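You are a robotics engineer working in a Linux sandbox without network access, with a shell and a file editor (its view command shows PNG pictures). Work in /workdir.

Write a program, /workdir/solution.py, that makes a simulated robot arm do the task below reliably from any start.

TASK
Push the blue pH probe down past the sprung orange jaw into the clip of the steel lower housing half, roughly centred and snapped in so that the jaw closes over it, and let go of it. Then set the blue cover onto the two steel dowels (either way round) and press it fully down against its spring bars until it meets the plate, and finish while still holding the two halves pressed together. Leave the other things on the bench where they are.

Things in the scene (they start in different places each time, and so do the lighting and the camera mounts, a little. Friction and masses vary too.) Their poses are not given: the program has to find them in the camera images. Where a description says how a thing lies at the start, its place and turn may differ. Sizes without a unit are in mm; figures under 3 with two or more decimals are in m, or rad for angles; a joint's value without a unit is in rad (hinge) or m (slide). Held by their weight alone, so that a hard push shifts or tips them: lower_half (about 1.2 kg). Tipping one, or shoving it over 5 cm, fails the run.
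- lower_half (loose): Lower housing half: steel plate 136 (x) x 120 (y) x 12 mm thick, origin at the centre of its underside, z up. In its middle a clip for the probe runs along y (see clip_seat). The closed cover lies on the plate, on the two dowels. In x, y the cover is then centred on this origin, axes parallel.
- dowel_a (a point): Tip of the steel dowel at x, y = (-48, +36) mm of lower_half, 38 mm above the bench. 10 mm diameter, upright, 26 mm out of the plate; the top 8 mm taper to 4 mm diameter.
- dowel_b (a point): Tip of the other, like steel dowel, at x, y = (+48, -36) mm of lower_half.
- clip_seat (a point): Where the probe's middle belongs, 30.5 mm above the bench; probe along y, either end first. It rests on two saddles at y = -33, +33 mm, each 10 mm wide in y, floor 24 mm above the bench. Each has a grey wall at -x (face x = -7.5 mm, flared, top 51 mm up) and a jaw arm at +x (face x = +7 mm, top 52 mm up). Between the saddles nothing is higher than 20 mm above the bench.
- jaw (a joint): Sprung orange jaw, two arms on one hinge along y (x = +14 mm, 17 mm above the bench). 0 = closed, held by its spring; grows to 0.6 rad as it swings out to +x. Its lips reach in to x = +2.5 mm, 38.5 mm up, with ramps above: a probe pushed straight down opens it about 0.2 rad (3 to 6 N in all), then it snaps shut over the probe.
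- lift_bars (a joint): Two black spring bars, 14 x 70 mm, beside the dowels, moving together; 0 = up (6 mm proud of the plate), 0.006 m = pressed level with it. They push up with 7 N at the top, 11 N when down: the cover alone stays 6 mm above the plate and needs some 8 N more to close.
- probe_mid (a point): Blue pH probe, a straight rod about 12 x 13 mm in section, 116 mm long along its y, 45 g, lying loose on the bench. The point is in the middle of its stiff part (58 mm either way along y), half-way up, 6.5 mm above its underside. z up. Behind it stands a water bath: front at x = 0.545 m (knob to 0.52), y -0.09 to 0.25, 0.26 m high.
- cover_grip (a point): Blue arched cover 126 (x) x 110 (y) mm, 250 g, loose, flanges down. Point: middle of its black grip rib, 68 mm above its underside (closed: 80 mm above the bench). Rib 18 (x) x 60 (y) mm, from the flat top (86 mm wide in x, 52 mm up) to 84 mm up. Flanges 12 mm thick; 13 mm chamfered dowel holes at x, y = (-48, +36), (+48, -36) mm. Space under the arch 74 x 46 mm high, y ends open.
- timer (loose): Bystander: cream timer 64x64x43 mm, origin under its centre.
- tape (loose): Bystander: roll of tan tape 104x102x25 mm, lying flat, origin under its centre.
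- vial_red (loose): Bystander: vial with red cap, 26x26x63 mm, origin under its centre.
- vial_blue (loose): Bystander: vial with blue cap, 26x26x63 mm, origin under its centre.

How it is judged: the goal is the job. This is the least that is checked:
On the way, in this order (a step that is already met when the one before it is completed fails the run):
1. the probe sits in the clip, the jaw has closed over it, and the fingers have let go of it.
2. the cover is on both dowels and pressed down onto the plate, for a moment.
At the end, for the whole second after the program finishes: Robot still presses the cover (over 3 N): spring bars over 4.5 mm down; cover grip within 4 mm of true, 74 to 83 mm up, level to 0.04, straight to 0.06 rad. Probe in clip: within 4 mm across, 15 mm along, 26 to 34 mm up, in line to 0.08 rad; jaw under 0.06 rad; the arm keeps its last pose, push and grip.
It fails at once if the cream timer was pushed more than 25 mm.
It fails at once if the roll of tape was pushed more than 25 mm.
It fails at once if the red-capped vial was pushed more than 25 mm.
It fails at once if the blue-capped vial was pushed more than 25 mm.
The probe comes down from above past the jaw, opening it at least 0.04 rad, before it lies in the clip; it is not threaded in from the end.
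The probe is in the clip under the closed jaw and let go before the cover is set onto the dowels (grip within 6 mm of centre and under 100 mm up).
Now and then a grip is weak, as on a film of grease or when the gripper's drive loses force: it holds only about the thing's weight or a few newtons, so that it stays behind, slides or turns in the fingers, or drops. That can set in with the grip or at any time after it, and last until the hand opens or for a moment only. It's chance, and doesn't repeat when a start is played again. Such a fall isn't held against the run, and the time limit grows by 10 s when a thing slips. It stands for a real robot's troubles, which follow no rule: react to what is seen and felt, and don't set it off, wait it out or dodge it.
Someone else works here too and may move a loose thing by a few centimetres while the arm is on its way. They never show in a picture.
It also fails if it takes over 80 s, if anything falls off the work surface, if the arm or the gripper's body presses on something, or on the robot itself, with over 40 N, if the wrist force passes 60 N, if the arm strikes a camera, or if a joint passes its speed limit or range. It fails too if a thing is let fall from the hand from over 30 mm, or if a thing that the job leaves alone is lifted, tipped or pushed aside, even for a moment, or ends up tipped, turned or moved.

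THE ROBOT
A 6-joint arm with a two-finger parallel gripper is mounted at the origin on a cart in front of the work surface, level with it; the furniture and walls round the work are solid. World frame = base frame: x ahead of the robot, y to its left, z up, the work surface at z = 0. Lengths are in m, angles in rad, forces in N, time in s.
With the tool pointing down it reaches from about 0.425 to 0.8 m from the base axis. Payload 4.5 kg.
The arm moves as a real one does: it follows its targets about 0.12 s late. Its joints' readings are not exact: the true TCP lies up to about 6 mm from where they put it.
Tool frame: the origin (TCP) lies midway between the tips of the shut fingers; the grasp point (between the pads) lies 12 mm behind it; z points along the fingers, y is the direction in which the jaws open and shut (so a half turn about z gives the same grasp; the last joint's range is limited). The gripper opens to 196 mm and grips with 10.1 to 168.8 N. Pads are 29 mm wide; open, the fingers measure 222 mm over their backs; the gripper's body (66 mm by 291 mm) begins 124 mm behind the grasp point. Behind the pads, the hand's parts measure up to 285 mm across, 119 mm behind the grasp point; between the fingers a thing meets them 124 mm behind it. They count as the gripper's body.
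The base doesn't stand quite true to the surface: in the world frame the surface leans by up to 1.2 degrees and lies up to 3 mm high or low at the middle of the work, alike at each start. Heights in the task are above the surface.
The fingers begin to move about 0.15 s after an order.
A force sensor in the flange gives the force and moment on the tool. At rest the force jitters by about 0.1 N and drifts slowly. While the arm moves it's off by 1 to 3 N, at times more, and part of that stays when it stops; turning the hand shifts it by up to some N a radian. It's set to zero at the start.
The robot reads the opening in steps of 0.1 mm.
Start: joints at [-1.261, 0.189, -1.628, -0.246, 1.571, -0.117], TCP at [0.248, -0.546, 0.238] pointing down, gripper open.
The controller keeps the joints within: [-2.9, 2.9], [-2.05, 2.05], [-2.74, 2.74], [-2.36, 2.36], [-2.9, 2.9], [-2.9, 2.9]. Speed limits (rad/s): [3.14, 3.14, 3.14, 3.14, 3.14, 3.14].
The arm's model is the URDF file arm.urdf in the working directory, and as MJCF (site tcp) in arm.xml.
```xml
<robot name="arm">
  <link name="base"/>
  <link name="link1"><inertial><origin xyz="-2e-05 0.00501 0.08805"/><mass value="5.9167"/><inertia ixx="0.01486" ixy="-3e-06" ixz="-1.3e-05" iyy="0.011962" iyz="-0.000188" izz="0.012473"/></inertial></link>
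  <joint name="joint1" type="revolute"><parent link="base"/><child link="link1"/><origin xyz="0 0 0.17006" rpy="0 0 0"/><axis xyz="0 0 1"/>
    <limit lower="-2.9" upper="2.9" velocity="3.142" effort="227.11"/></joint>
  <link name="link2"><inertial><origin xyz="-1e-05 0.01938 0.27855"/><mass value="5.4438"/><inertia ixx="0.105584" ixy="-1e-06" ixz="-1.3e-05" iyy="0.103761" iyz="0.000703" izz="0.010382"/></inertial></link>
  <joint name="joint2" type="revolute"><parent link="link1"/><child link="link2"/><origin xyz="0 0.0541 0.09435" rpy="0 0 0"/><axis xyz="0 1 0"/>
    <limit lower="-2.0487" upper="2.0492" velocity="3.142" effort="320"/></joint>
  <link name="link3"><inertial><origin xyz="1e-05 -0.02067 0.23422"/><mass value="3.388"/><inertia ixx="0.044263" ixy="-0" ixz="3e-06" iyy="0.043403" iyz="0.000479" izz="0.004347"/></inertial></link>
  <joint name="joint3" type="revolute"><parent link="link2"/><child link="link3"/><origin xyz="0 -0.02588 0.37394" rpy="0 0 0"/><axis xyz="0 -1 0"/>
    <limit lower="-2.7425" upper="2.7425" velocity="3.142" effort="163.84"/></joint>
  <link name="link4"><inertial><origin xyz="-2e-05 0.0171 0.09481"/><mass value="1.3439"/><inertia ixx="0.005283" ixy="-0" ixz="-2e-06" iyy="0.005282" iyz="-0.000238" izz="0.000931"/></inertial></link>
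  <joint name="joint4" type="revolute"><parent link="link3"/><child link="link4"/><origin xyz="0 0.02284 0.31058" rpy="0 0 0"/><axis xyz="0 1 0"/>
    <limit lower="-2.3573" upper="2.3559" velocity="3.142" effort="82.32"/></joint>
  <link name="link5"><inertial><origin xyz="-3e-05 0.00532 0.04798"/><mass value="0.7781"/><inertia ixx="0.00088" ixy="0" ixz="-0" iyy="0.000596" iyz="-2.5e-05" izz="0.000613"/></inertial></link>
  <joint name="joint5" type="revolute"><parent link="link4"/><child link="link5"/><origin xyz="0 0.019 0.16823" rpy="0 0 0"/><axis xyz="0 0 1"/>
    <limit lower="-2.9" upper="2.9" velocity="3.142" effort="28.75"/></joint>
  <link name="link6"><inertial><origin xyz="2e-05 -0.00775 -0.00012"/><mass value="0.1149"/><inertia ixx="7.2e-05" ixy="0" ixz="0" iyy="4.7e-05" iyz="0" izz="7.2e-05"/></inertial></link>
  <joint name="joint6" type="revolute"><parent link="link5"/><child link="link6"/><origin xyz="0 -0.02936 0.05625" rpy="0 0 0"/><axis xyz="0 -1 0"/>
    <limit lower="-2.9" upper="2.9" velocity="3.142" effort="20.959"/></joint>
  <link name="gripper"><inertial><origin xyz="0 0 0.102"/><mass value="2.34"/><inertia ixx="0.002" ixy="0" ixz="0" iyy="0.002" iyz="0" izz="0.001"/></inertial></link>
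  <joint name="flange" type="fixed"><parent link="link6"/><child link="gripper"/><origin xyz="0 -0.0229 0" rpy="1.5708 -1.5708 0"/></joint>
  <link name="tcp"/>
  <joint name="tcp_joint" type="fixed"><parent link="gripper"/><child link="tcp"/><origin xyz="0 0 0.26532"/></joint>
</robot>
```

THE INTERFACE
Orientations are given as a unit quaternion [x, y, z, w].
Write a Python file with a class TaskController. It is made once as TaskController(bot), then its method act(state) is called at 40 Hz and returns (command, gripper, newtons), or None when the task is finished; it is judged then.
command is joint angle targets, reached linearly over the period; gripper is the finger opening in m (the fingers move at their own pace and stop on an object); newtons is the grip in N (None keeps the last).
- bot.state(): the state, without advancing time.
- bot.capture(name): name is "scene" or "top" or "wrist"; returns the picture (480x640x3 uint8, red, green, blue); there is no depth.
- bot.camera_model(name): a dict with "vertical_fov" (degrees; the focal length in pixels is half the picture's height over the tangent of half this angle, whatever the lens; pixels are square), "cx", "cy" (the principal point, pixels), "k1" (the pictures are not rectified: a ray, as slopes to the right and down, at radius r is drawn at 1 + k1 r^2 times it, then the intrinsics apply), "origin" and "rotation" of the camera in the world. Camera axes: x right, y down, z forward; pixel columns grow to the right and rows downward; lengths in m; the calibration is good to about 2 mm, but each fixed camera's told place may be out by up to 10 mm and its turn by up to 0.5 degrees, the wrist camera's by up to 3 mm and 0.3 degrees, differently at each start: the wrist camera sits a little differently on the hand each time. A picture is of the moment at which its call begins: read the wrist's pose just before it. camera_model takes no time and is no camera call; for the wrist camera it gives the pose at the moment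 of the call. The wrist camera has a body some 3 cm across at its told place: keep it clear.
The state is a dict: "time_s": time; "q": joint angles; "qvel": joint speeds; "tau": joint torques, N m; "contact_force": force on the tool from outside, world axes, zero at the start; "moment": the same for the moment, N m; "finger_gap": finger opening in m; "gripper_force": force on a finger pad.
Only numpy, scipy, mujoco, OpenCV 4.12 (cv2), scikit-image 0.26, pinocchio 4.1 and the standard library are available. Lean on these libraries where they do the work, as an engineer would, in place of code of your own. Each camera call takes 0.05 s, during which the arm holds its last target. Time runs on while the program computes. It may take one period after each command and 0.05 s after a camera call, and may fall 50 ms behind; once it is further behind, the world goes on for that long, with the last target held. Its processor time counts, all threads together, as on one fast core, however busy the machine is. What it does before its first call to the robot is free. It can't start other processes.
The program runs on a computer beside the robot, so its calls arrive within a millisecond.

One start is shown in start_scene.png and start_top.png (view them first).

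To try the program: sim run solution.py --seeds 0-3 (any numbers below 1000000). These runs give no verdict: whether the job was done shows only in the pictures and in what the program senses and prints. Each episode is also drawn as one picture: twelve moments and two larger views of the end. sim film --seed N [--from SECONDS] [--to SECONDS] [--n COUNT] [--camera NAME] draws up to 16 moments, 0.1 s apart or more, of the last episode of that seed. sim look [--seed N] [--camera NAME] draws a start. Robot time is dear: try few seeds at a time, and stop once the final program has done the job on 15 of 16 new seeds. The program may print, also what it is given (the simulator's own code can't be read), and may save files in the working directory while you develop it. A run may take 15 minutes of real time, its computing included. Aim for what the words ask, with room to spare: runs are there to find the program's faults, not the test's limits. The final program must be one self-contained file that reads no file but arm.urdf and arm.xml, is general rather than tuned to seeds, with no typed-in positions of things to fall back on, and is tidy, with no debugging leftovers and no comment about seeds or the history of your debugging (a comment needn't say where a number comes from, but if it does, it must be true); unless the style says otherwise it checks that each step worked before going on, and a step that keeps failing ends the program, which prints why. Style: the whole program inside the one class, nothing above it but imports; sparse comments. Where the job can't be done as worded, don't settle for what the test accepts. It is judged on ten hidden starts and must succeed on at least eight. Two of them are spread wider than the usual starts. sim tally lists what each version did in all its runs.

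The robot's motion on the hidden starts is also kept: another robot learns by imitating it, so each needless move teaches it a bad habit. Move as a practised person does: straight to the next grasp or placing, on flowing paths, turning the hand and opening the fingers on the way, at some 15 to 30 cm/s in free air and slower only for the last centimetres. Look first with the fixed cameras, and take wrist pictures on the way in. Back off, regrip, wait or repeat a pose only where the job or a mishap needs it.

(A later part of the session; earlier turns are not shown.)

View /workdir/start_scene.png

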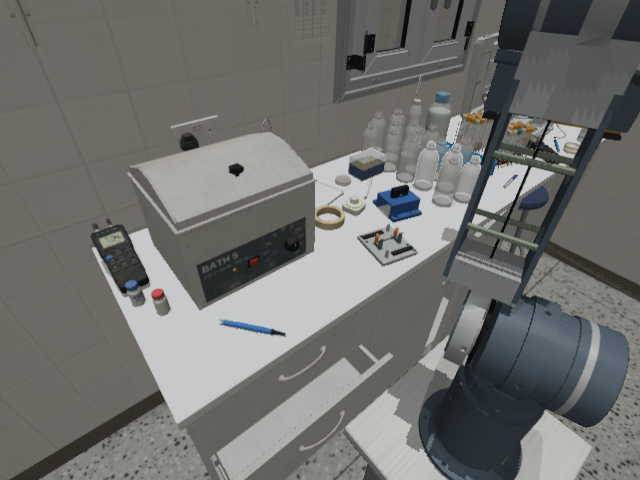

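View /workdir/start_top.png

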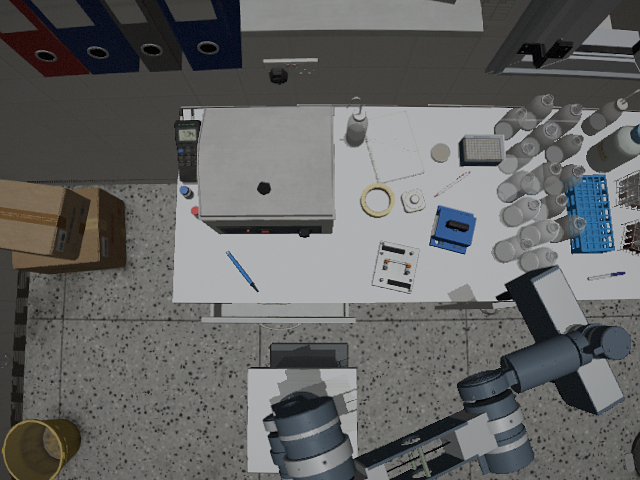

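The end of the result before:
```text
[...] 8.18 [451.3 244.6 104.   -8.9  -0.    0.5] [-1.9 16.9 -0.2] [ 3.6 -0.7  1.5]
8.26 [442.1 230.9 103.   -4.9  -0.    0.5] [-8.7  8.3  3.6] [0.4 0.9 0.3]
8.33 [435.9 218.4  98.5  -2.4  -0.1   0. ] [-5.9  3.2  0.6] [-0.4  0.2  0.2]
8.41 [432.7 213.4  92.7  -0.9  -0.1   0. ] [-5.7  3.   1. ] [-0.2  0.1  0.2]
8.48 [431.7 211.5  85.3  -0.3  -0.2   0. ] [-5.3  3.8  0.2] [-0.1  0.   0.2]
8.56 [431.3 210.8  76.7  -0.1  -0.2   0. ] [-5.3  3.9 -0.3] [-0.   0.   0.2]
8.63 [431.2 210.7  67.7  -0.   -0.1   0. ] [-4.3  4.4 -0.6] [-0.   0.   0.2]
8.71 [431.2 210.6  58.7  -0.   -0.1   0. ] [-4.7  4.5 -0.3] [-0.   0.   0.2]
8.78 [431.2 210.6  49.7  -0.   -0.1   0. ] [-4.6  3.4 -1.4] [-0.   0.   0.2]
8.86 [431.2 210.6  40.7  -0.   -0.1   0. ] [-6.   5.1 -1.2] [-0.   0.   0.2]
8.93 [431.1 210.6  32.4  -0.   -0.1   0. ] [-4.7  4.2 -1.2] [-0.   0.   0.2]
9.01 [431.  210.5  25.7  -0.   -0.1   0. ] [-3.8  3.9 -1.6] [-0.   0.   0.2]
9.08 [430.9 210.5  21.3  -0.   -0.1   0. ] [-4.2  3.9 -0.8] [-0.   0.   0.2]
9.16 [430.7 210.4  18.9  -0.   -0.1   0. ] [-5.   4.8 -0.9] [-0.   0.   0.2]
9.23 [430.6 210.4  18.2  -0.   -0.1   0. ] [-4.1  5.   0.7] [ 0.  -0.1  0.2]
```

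```bash
cd /workdir && cp solution.py d/solution_final.py; sim run solution.py --seeds 500-503
```

```text
seed 500: ran (22.86 s, 0.33 s of it while the program computed)
  peaks (forces smoothed over 0.04 s; joint_speed as a share of its limit): {'wrist_N': 20.04, 'joint_speed': 0.82}; upsets: ['probe was moved 22 mm at 3.4 s']
  printed:
    Probe clipped in, cover pressed down.
seed 501: ran (22.29 s, 0.27 s of it while the program computed)
  peaks (forces smoothed over 0.04 s; joint_speed as a share of its limit): {'wrist_N': 20.43, 'joint_speed': 0.63}
  printed:
    Probe clipped in, cover pressed down.
seed 502: ran (19.81 s, 0.43 s of it while the program computed)
  peaks (forces smoothed over 0.04 s; joint_speed as a share of its limit): {'wrist_N': 20.46, 'joint_speed': 0.66}; upsets: ['probe was moved 20 mm at 2.5 s']
  printed:
    Probe clipped in, cover pressed down.
seed 503: ran (19.09 s, 0.29 s of it while the program computed)
  peaks (forces smoothed over 0.04 s; joint_speed as a share of its limit): {'wrist_N': 20.08, 'joint_speed': 0.48}
  printed:
    Probe clipped in, cover pressed down.
seed 500 drawn, picture: /workdir/pics/film_60_500.png
seed 501 drawn, picture: /workdir/pics/film_60_501.png
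seed 502 drawn, picture: /workdir/pics/film_60_502.png
seed 503 drawn, picture: /workdir/pics/film_60_503.png
4 run
```

```bash
cd /workdir && sim run solution.py --seeds 504-507
```

```text
seed 504: ran (20.73 s, 0.36 s of it while the program computed)
  peaks (forces smoothed over 0.04 s; joint_speed as a share of its limit): {'wrist_N': 20.2, 'joint_speed': 0.71}
  printed:
    Probe clipped in, cover pressed down.
seed 505: ran (21.19 s, 0.29 s of it while the program computed)
  peaks (forces smoothed over 0.04 s; joint_speed as a share of its limit): {'wrist_N': 22.6, 'joint_speed': 0.6}
  printed:
    Probe clipped in, cover pressed down.
seed 506: ran (19.39 s, 0.39 s of it while the program computed)
  peaks (forces smoothed over 0.04 s; joint_speed as a share of its limit): {'wrist_N': 19.83, 'joint_speed': 0.49}; upsets: ['probe was moved 34 mm at 2.5 s']
  printed:
    Probe clipped in, cover pressed down.
seed 507: ran (20.27 s, 0.45 s of it while the program computed)
  peaks (forces smoothed over 0.04 s; joint_speed as a share of its limit): {'wrist_N': 20.52, 'joint_speed': 0.67}
  printed:
    Probe clipped in, cover pressed down.
seed 504 drawn, picture: /workdir/pics/film_64_504.png
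seed 505 drawn, picture: /workdir/pics/film_64_505.png
seed 506 drawn, picture: /workdir/pics/film_64_506.png
seed 507 drawn, picture: /workdir/pics/film_64_507.png
4 run
```

```bash
cd /workdir && sim run solution.py --seeds 508-511
```

```text
seed 508: ran (23.21 s, 0.28 s of it while the program computed)
  peaks (forces smoothed over 0.04 s; joint_speed as a share of its limit): {'wrist_N': 20.22, 'joint_speed': 0.81}; upsets: ['probe was moved 34 mm at 3.3 s']
  printed:
    Probe clipped in, cover pressed down.
seed 509: ran (19.64 s, 0.29 s of it while the program computed)
  peaks (forces smoothed over 0.04 s; joint_speed as a share of its limit): {'wrist_N': 17.79, 'joint_speed': 0.77}
  printed:
    Probe clipped in, cover pressed down.
seed 510: ran (17.94 s, 0.34 s of it while the program computed)
  peaks (forces smoothed over 0.04 s; joint_speed as a share of its limit): {'wrist_N': 21.04, 'joint_speed': 0.53}
  printed:
    Probe clipped in, cover pressed down.
seed 511: ran (19.46 s, 0.43 s of it while the program computed)
  peaks (forces smoothed over 0.04 s; joint_speed as a share of its limit): {'wrist_N': 18.68, 'joint_speed': 0.56}
  printed:
    Probe clipped in, cover pressed down.
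seed 508 drawn, picture: /workdir/pics/film_68_508.png
seed 509 drawn, picture: /workdir/pics/film_68_509.png
seed 510 drawn, picture: /workdir/pics/film_68_510.png
seed 511 drawn, picture: /workdir/pics/film_68_511.png
4 run
```

```bash
cd /workdir && sim run solution.py --seeds 512-515; python - <<'EOF'
import cv2,glob,numpy as np
T=[]
for s in range(500,516):
    im=cv2.imread(glob.glob(f'pics/film_*_{s}.png')[0]);t=im[760:990,130:430].copy()
    cv2.putText(t,str(s),(4,222),0,.7,(0,255,255),2);T.append(cv2.resize(t,None,fx=1.25,fy=1.25))
cv2.imwrite('p.png',np.vstack([np.hstack(T[i:i+4]) for i in range(0,16,4)]))
EOF
```

View /workdir/p.png

```text
seed 512: ran (19.6 s, 0.45 s of it while the program computed)
  peaks (forces smoothed over 0.04 s; joint_speed as a share of its limit): {'wrist_N': 20.19, 'joint_speed': 0.52}
  printed:
    Probe clipped in, cover pressed down.
seed 513: ran (20.2 s, 0.5 s of it while the program computed)
  peaks (forces smoothed over 0.04 s; joint_speed as a share of its limit): {'wrist_N': 19.77, 'joint_speed': 0.68}; upsets: ['probe was moved 31 mm at 3.1 s']
  printed:
    Probe clipped in, cover pressed down.
seed 514: ran (20.59 s, 0.34 s of it while the program computed)
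  peaks (forces smoothed over 0.04 s; joint_speed as a share of its limit): {'wrist_N': 23.98, 'joint_speed': 0.64}
  printed:
    Probe clipped in, cover pressed down.
seed 515: ran (23.54 s, 0.22 s of it while the program computed)
  peaks (forces smoothed over 0.04 s; joint_speed as a share of its limit): {'wrist_N': 21.08, 'joint_speed': 0.7}
  printed:
    Probe clipped in, cover pressed down.
seed 512 drawn, picture: /workdir/pics/film_72_512.png
seed 513 drawn, picture: /workdir/pics/film_72_513.png
seed 514 drawn, picture: /workdir/pics/film_72_514.png
seed 515 drawn, picture: /workdir/pics/film_72_515.png
4 run
```

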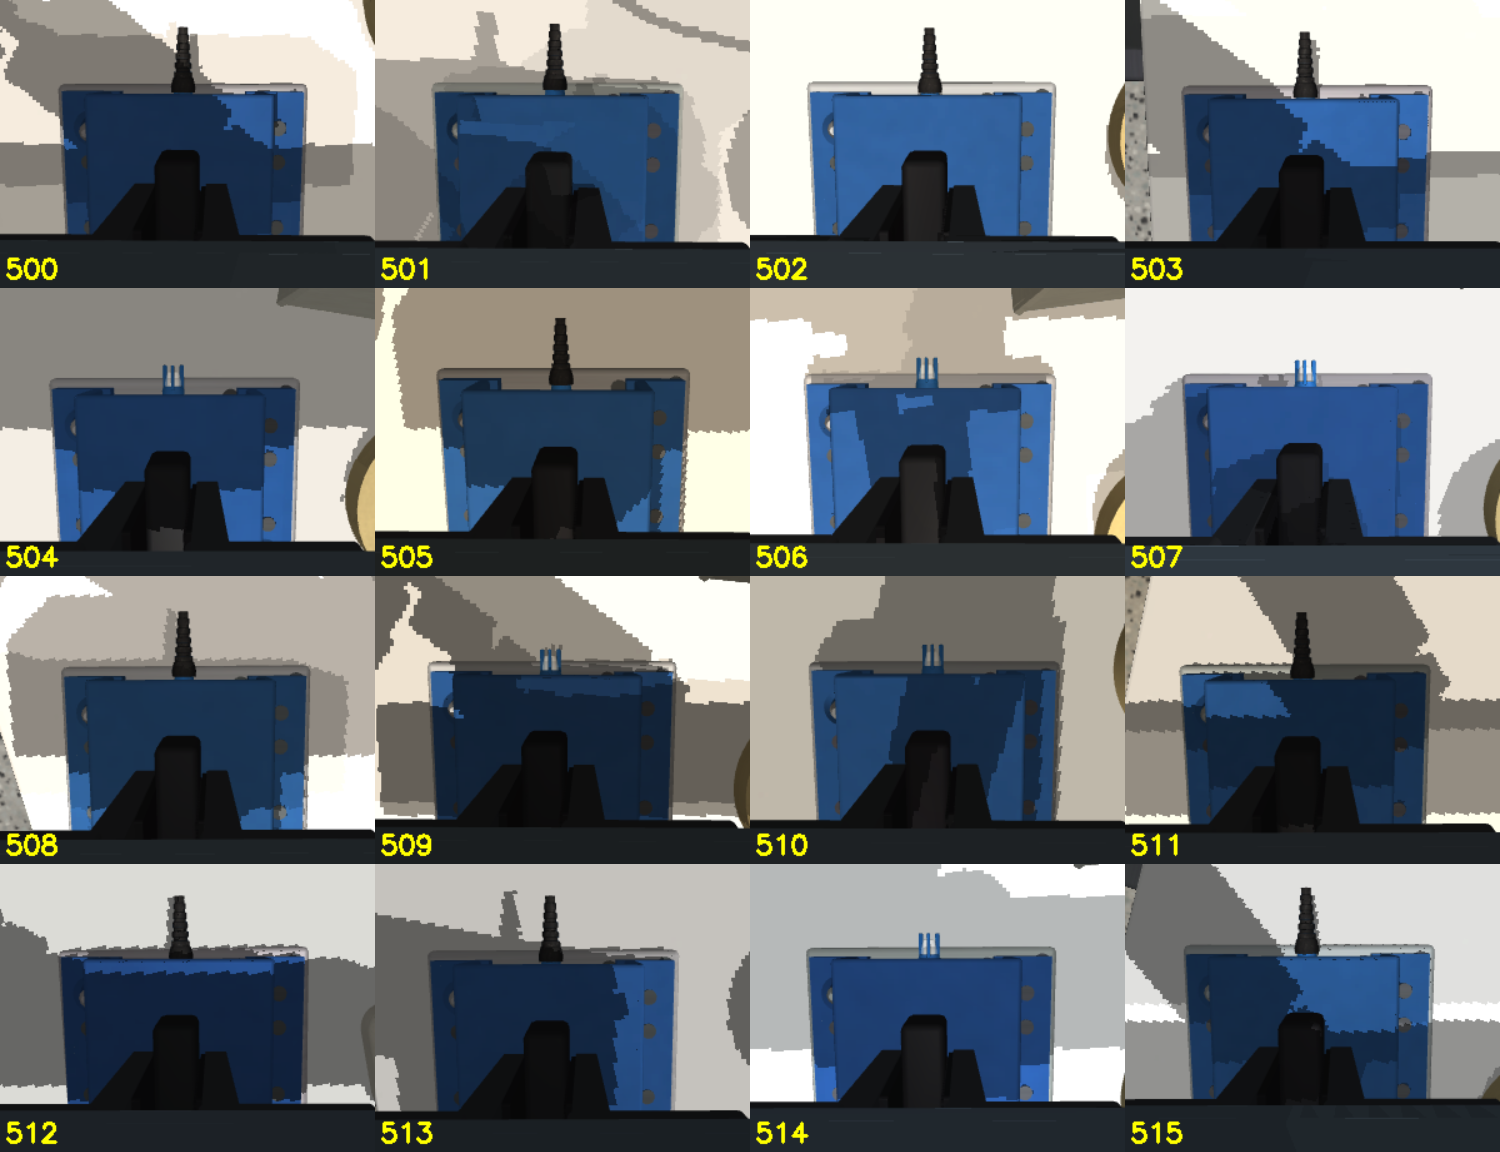

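```bash
cd /workdir && python - <<'EOF'
import subprocess,cv2,numpy as np
T=dict(zip(range(500,516),[22.86,22.29,19.81,19.09,20.73,21.19,19.39,20.27,23.21,19.64,17.94,19.46,19.6,20.2,20.59,23.54]));O=[]
for s,t in T.items():
    f=subprocess.run(f'sim film --seed {s} --from {t-4.1:.1f} --to {t-4.0:.1f} --n 1 --camera wrist',shell=True,capture_output=True,text=True).stdout.split()[-1]
    im=cv2.imread(f);h,w=im.shape[:2]
    if w>h*1.4:w=int(h*4/3)
    im=cv2.resize(im[:int(h*.55),int(w*.2):int(w*.75)],(400,300));cv2.putText(im,str(s),(4,292),0,.7,(0,255,255),2);O.append(im)
cv2.imwrite('p.png',np.vstack([np.hstack(O[i:i+4]) for i in range(0,16,4)]))
EOF
sim tally | tail -16; cmp solution.py d/solution_final.py && echo same; grep -n "#" solution.py; grep -n "print\|open(" solution.py; head -10 solution.py
```

View /workdir/p.png

```text
versions 1-11: 22 runs
version 12, solution.py: 8 runs, on seeds 100-107; peak wrist force 27 N, highest fall 0 mm, largest shift of a thing to be left alone 0 mm
version 13, dev.py: 1 runs, on seeds 105; peak wrist force 27 N, highest fall 0 mm, largest shift of a thing to be left alone 0 mm
version 14, solution.py: 4 runs, on seeds 200-203; peak wrist force 22 N, highest fall 0 mm, largest shift of a thing to be left alone 0 mm
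version 15, solution.py: 4 runs, on seeds 204-207; peak wrist force 61 N, highest fall 0 mm, largest shift of a thing to be left alone 0 mm
version 16, dev.py: 1 runs, on seeds 207; peak wrist force 61 N, highest fall 0 mm, largest shift of a thing to be left alone 0 mm
version 17, dev.py: 1 runs, on seeds 207; peak wrist force 21 N, highest fall 0 mm, largest shift of a thing to be left alone 0 mm
version 18, dev.py: 1 runs, on seeds 24; peak wrist force 20 N, highest fall 0 mm, largest shift of a thing to be left alone 0 mm
version 19, solution.py: 4 runs, on seeds 300-303; peak wrist force 20 N, highest fall 0 mm, largest shift of a thing to be left alone 0 mm
version 20, dev.py: 1 runs, on seeds 301; peak wrist force 16 N, highest fall 0 mm, largest shift of a thing to be left alone 0 mm
version 21, dev.py: 1 runs, on seeds 301; peak wrist force 21 N, highest fall 2 mm, largest shift of a thing to be left alone 0 mm
version 22, solution.py: 8 runs, on seeds 400-407; peak wrist force 21 N, highest fall 0 mm, largest shift of a thing to be left alone 0 mm
version 23, solution.py as it stands: 16 runs, on seeds 500-515; peak wrist force 24 N, highest fall 0 mm, largest shift of a thing to be left alone 0 mm
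same
28:    # The last stretch to each goal. way: legs of (back, up, speed); looks: distances from the
29:    # goal at which to take wrist pictures; feel: height from which on contact is expected.
44:    # Ways to grip the probe: (by its ends, skew, offset from its middle, makeshift).
112:    # ---- the job
132:            top.masks["dark"] = np.minimum(1, 2.2 * top.masks["dark"])  # Haze or shadow pales the bars.
174:            # Fingertips that still rub would jam as they close.
363:    # ---- choosing grasps
385:                continue  # The raised corner of a fingertip would ride up on the probe.
437:            # The hand draws back as it closes, by as much as the gripped rod would reach into bath or knob.
487:    # ---- motion
493:        seen = stage == "dowels"  # The lower half has been seen close up by then.
663:    # ---- kinematics
720:    # ---- shapes
750:    # ---- vision
788:            # The opening removes the thin guard prongs beyond the probe's stiff part.
894:                # A partly hidden thing looks small and so too low, which the fingers must not trust.
102:            print(f"Stopped: {reason}")
126:        print("Probe clipped in, cover pressed down.")
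196:            yield from self._lay_in_the_open()
222:    def _lay_in_the_open(self):
361:        print(f"{self.state['time_s']:.1f} s: {text}")
import itertools
from collections import deque
from types import SimpleNamespace

import cv2
import mujoco
import numpy as np
from scipy.spatial.transform import Rotation
```

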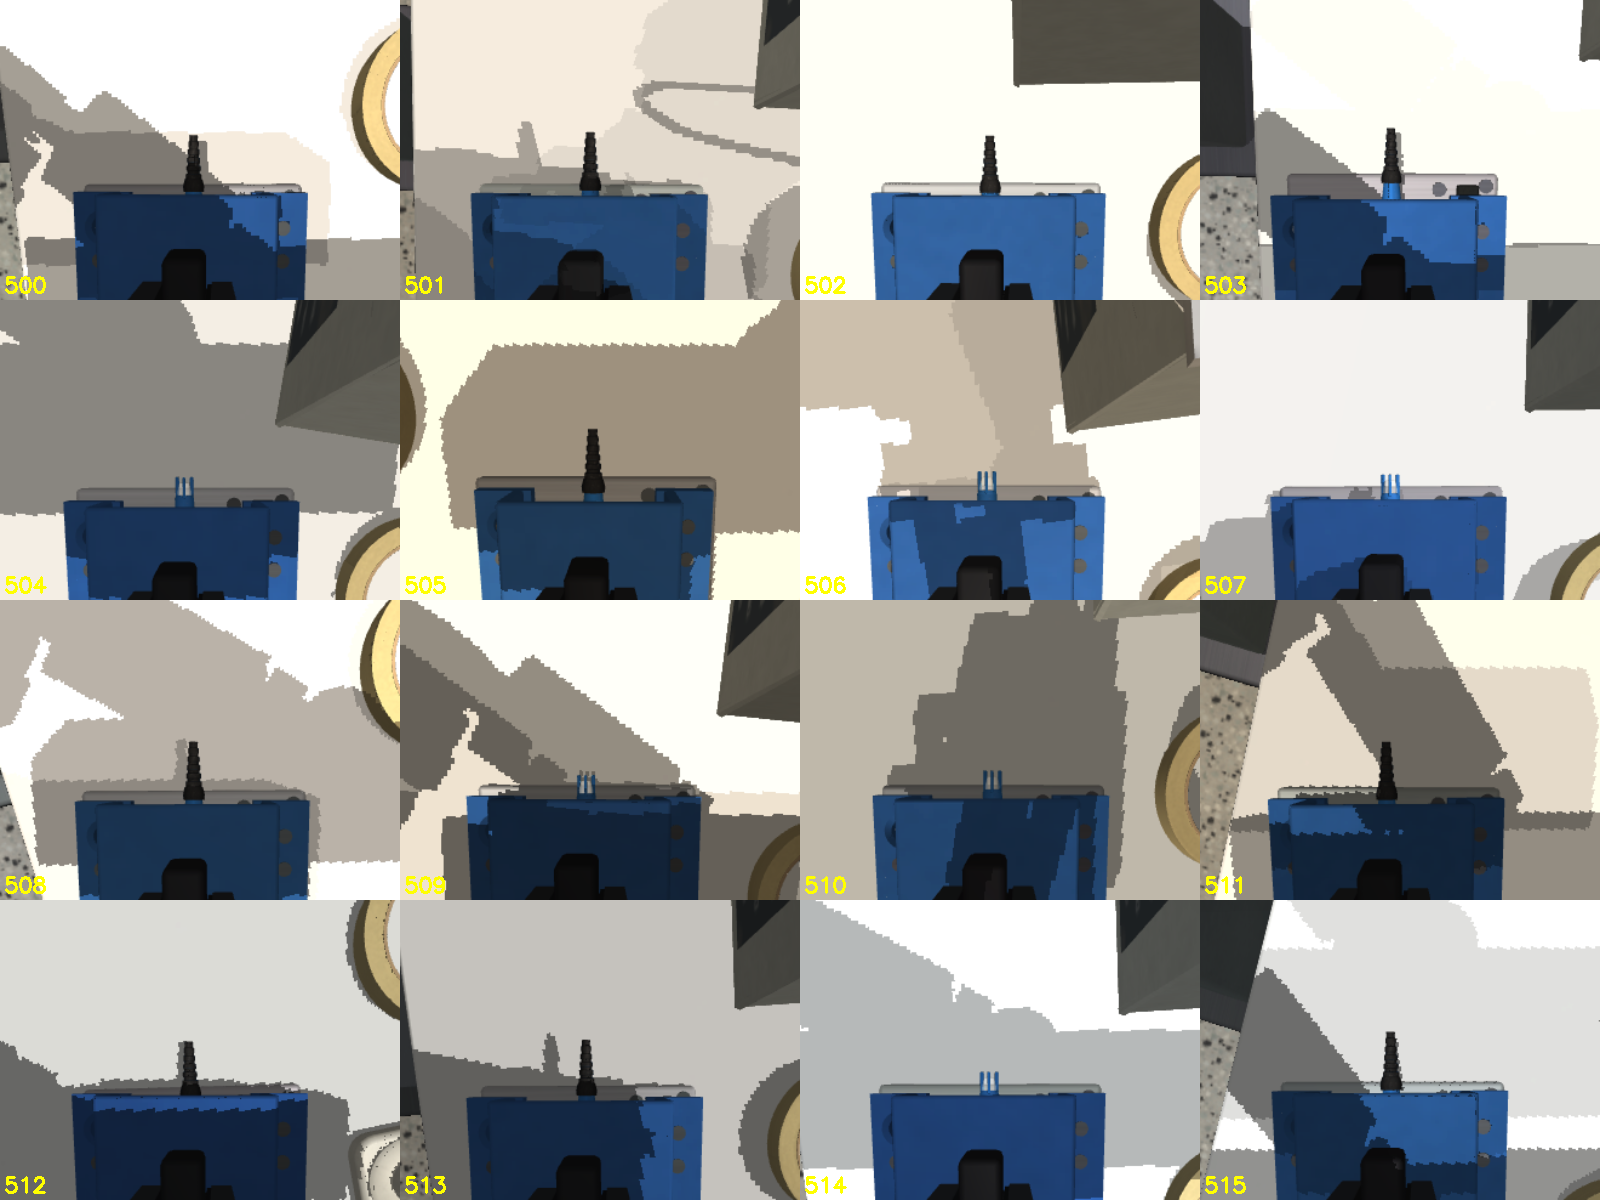

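```bash
cd /workdir && python - <<'EOF'
import subprocess,cv2,numpy as np
T=dict(zip(range(500,516),[22.86,22.29,19.81,19.09,20.73,21.19,19.39,20.27,23.21,19.64,17.94,19.46,19.6,20.2,20.59,23.54]));O=[]
for s,t in T.items():
    t-=.45*(s==505)-.2*(s==503)
    f=subprocess.run(f'sim film --seed {s} --from {t-4.85:.2f} --to {t-4.75:.2f} --n 1 --camera wrist',shell=True,capture_output=True,text=True).stdout.split()[-1]
    im=cv2.imread(f);h,w=im.shape[:2]
    if w>h*1.4:w=int(h*4/3)
    im=cv2.resize(im[int(h*.04):int(h*.42),int(w*.28):int(w*.66)],(400,300),interpolation=cv2.INTER_CUBIC);cv2.putText(im,str(s),(4,292),0,.7,(0,255,255),2);O.append(im)
cv2.imwrite('p.png',np.vstack([np.hstack(O[i:i+4]) for i in range(0,16,4)]))
EOF
```

View /workdir/p.png

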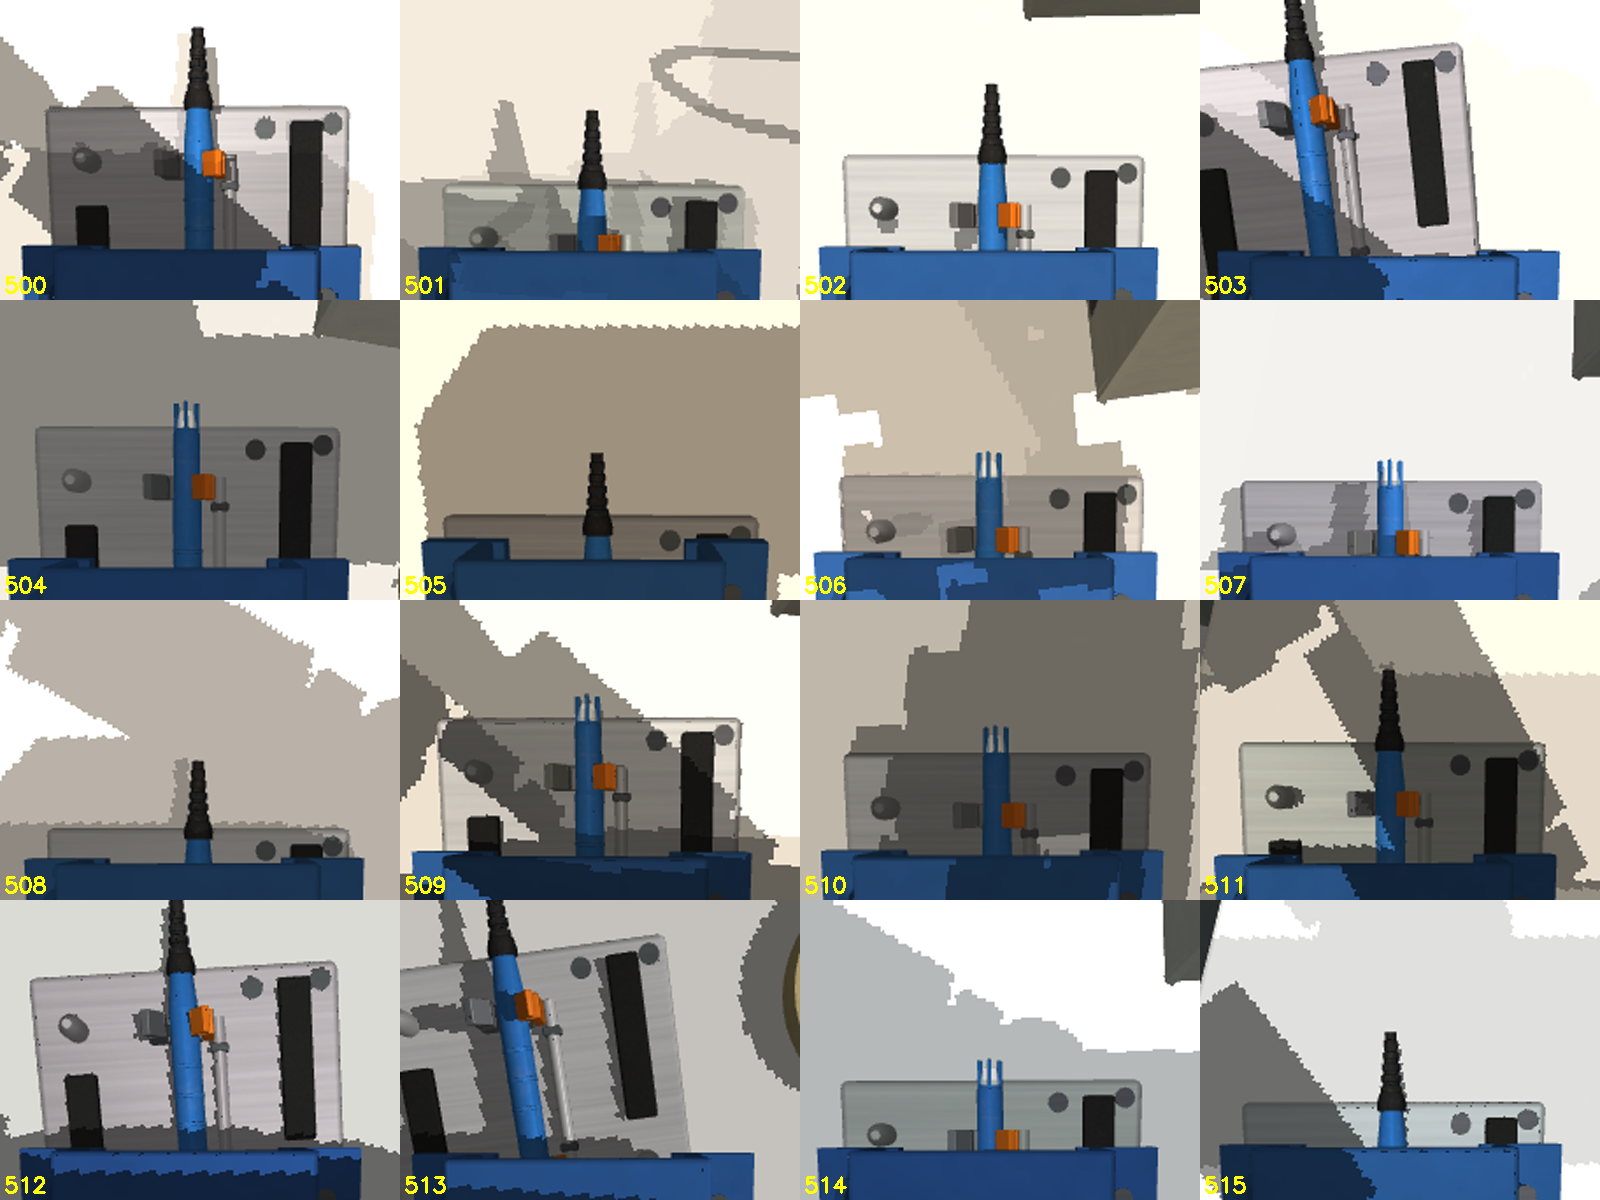

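```bash
cd /workdir && python - <<'EOF'
import subprocess,cv2,numpy as np
O=[]
for s,t in {505:21.19-5.95,508:23.21-5.5,515:23.54-5.4}.items():
    f=subprocess.run(f'sim film --seed {s} --from {t:.2f} --to {t+.1:.2f} --n 1 --camera wrist',shell=True,capture_output=True,text=True).stdout.split()[-1]
    im=cv2.imread(f);h,w=im.shape[:2]
    if w>h*1.4:w=int(h*4/3)
    im=cv2.resize(im[:int(h*.45),int(w*.25):int(w*.7)],(400,300),interpolation=cv2.INTER_CUBIC);cv2.putText(im,str(s),(4,292),0,.7,(0,255,255),2);O.append(im)
cv2.imwrite('p.png',np.hstack(O))
EOF
```

View /workdir/p.png

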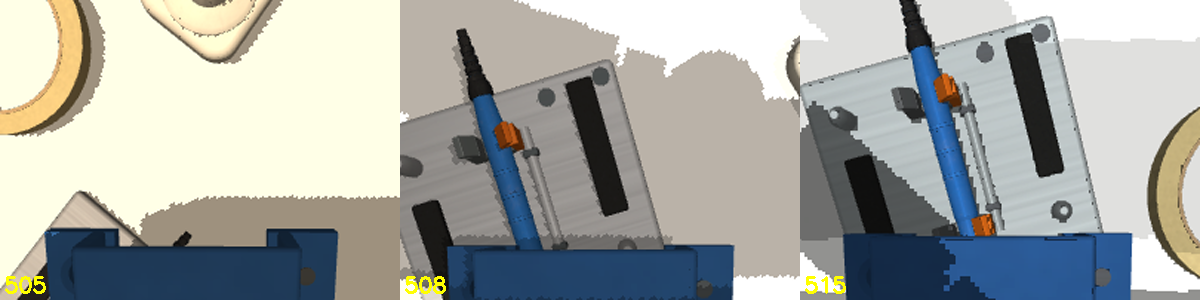

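```bash
cd /workdir && cp $(sim film --seed 505 --from 8.5 --to 12 --n 8 --camera wrist | sed 's/picture: //') p.png
```

View /workdir/p.png

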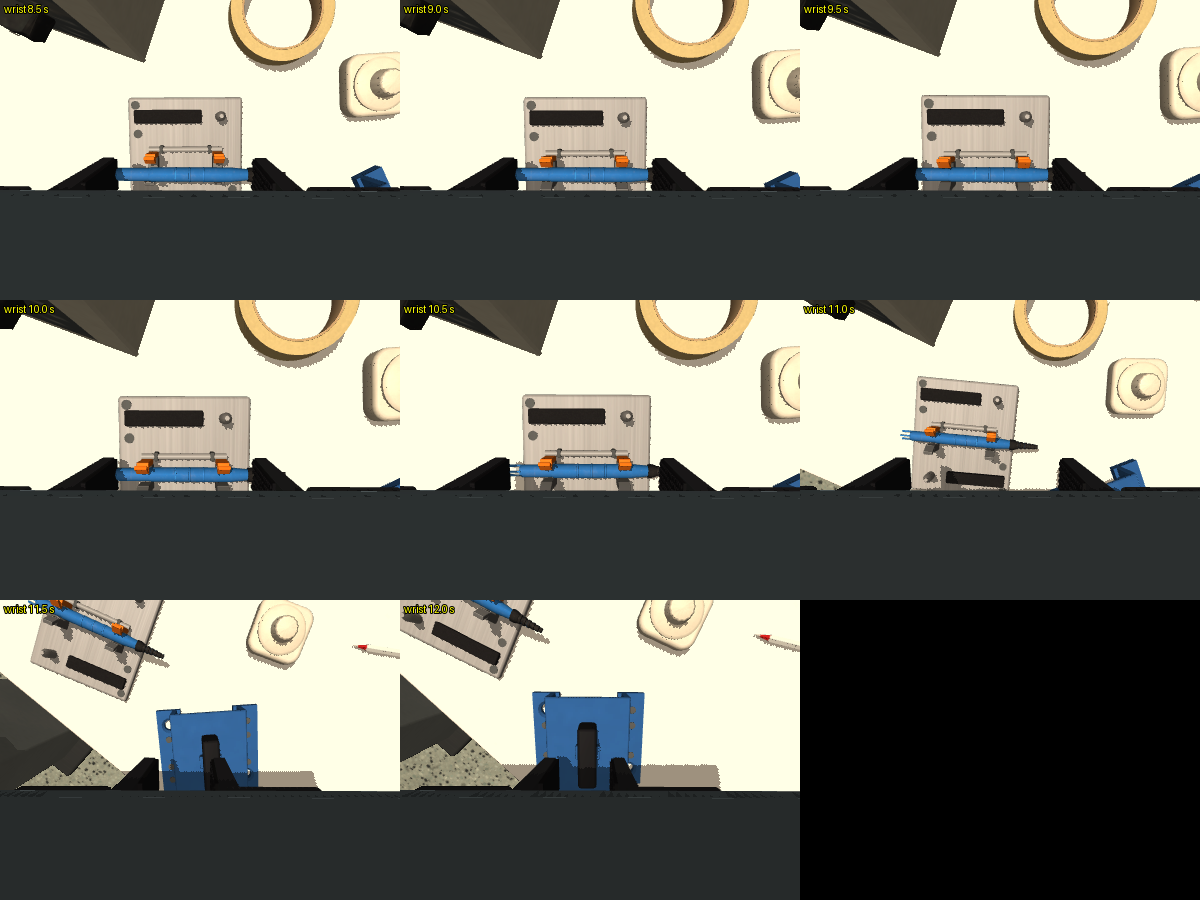

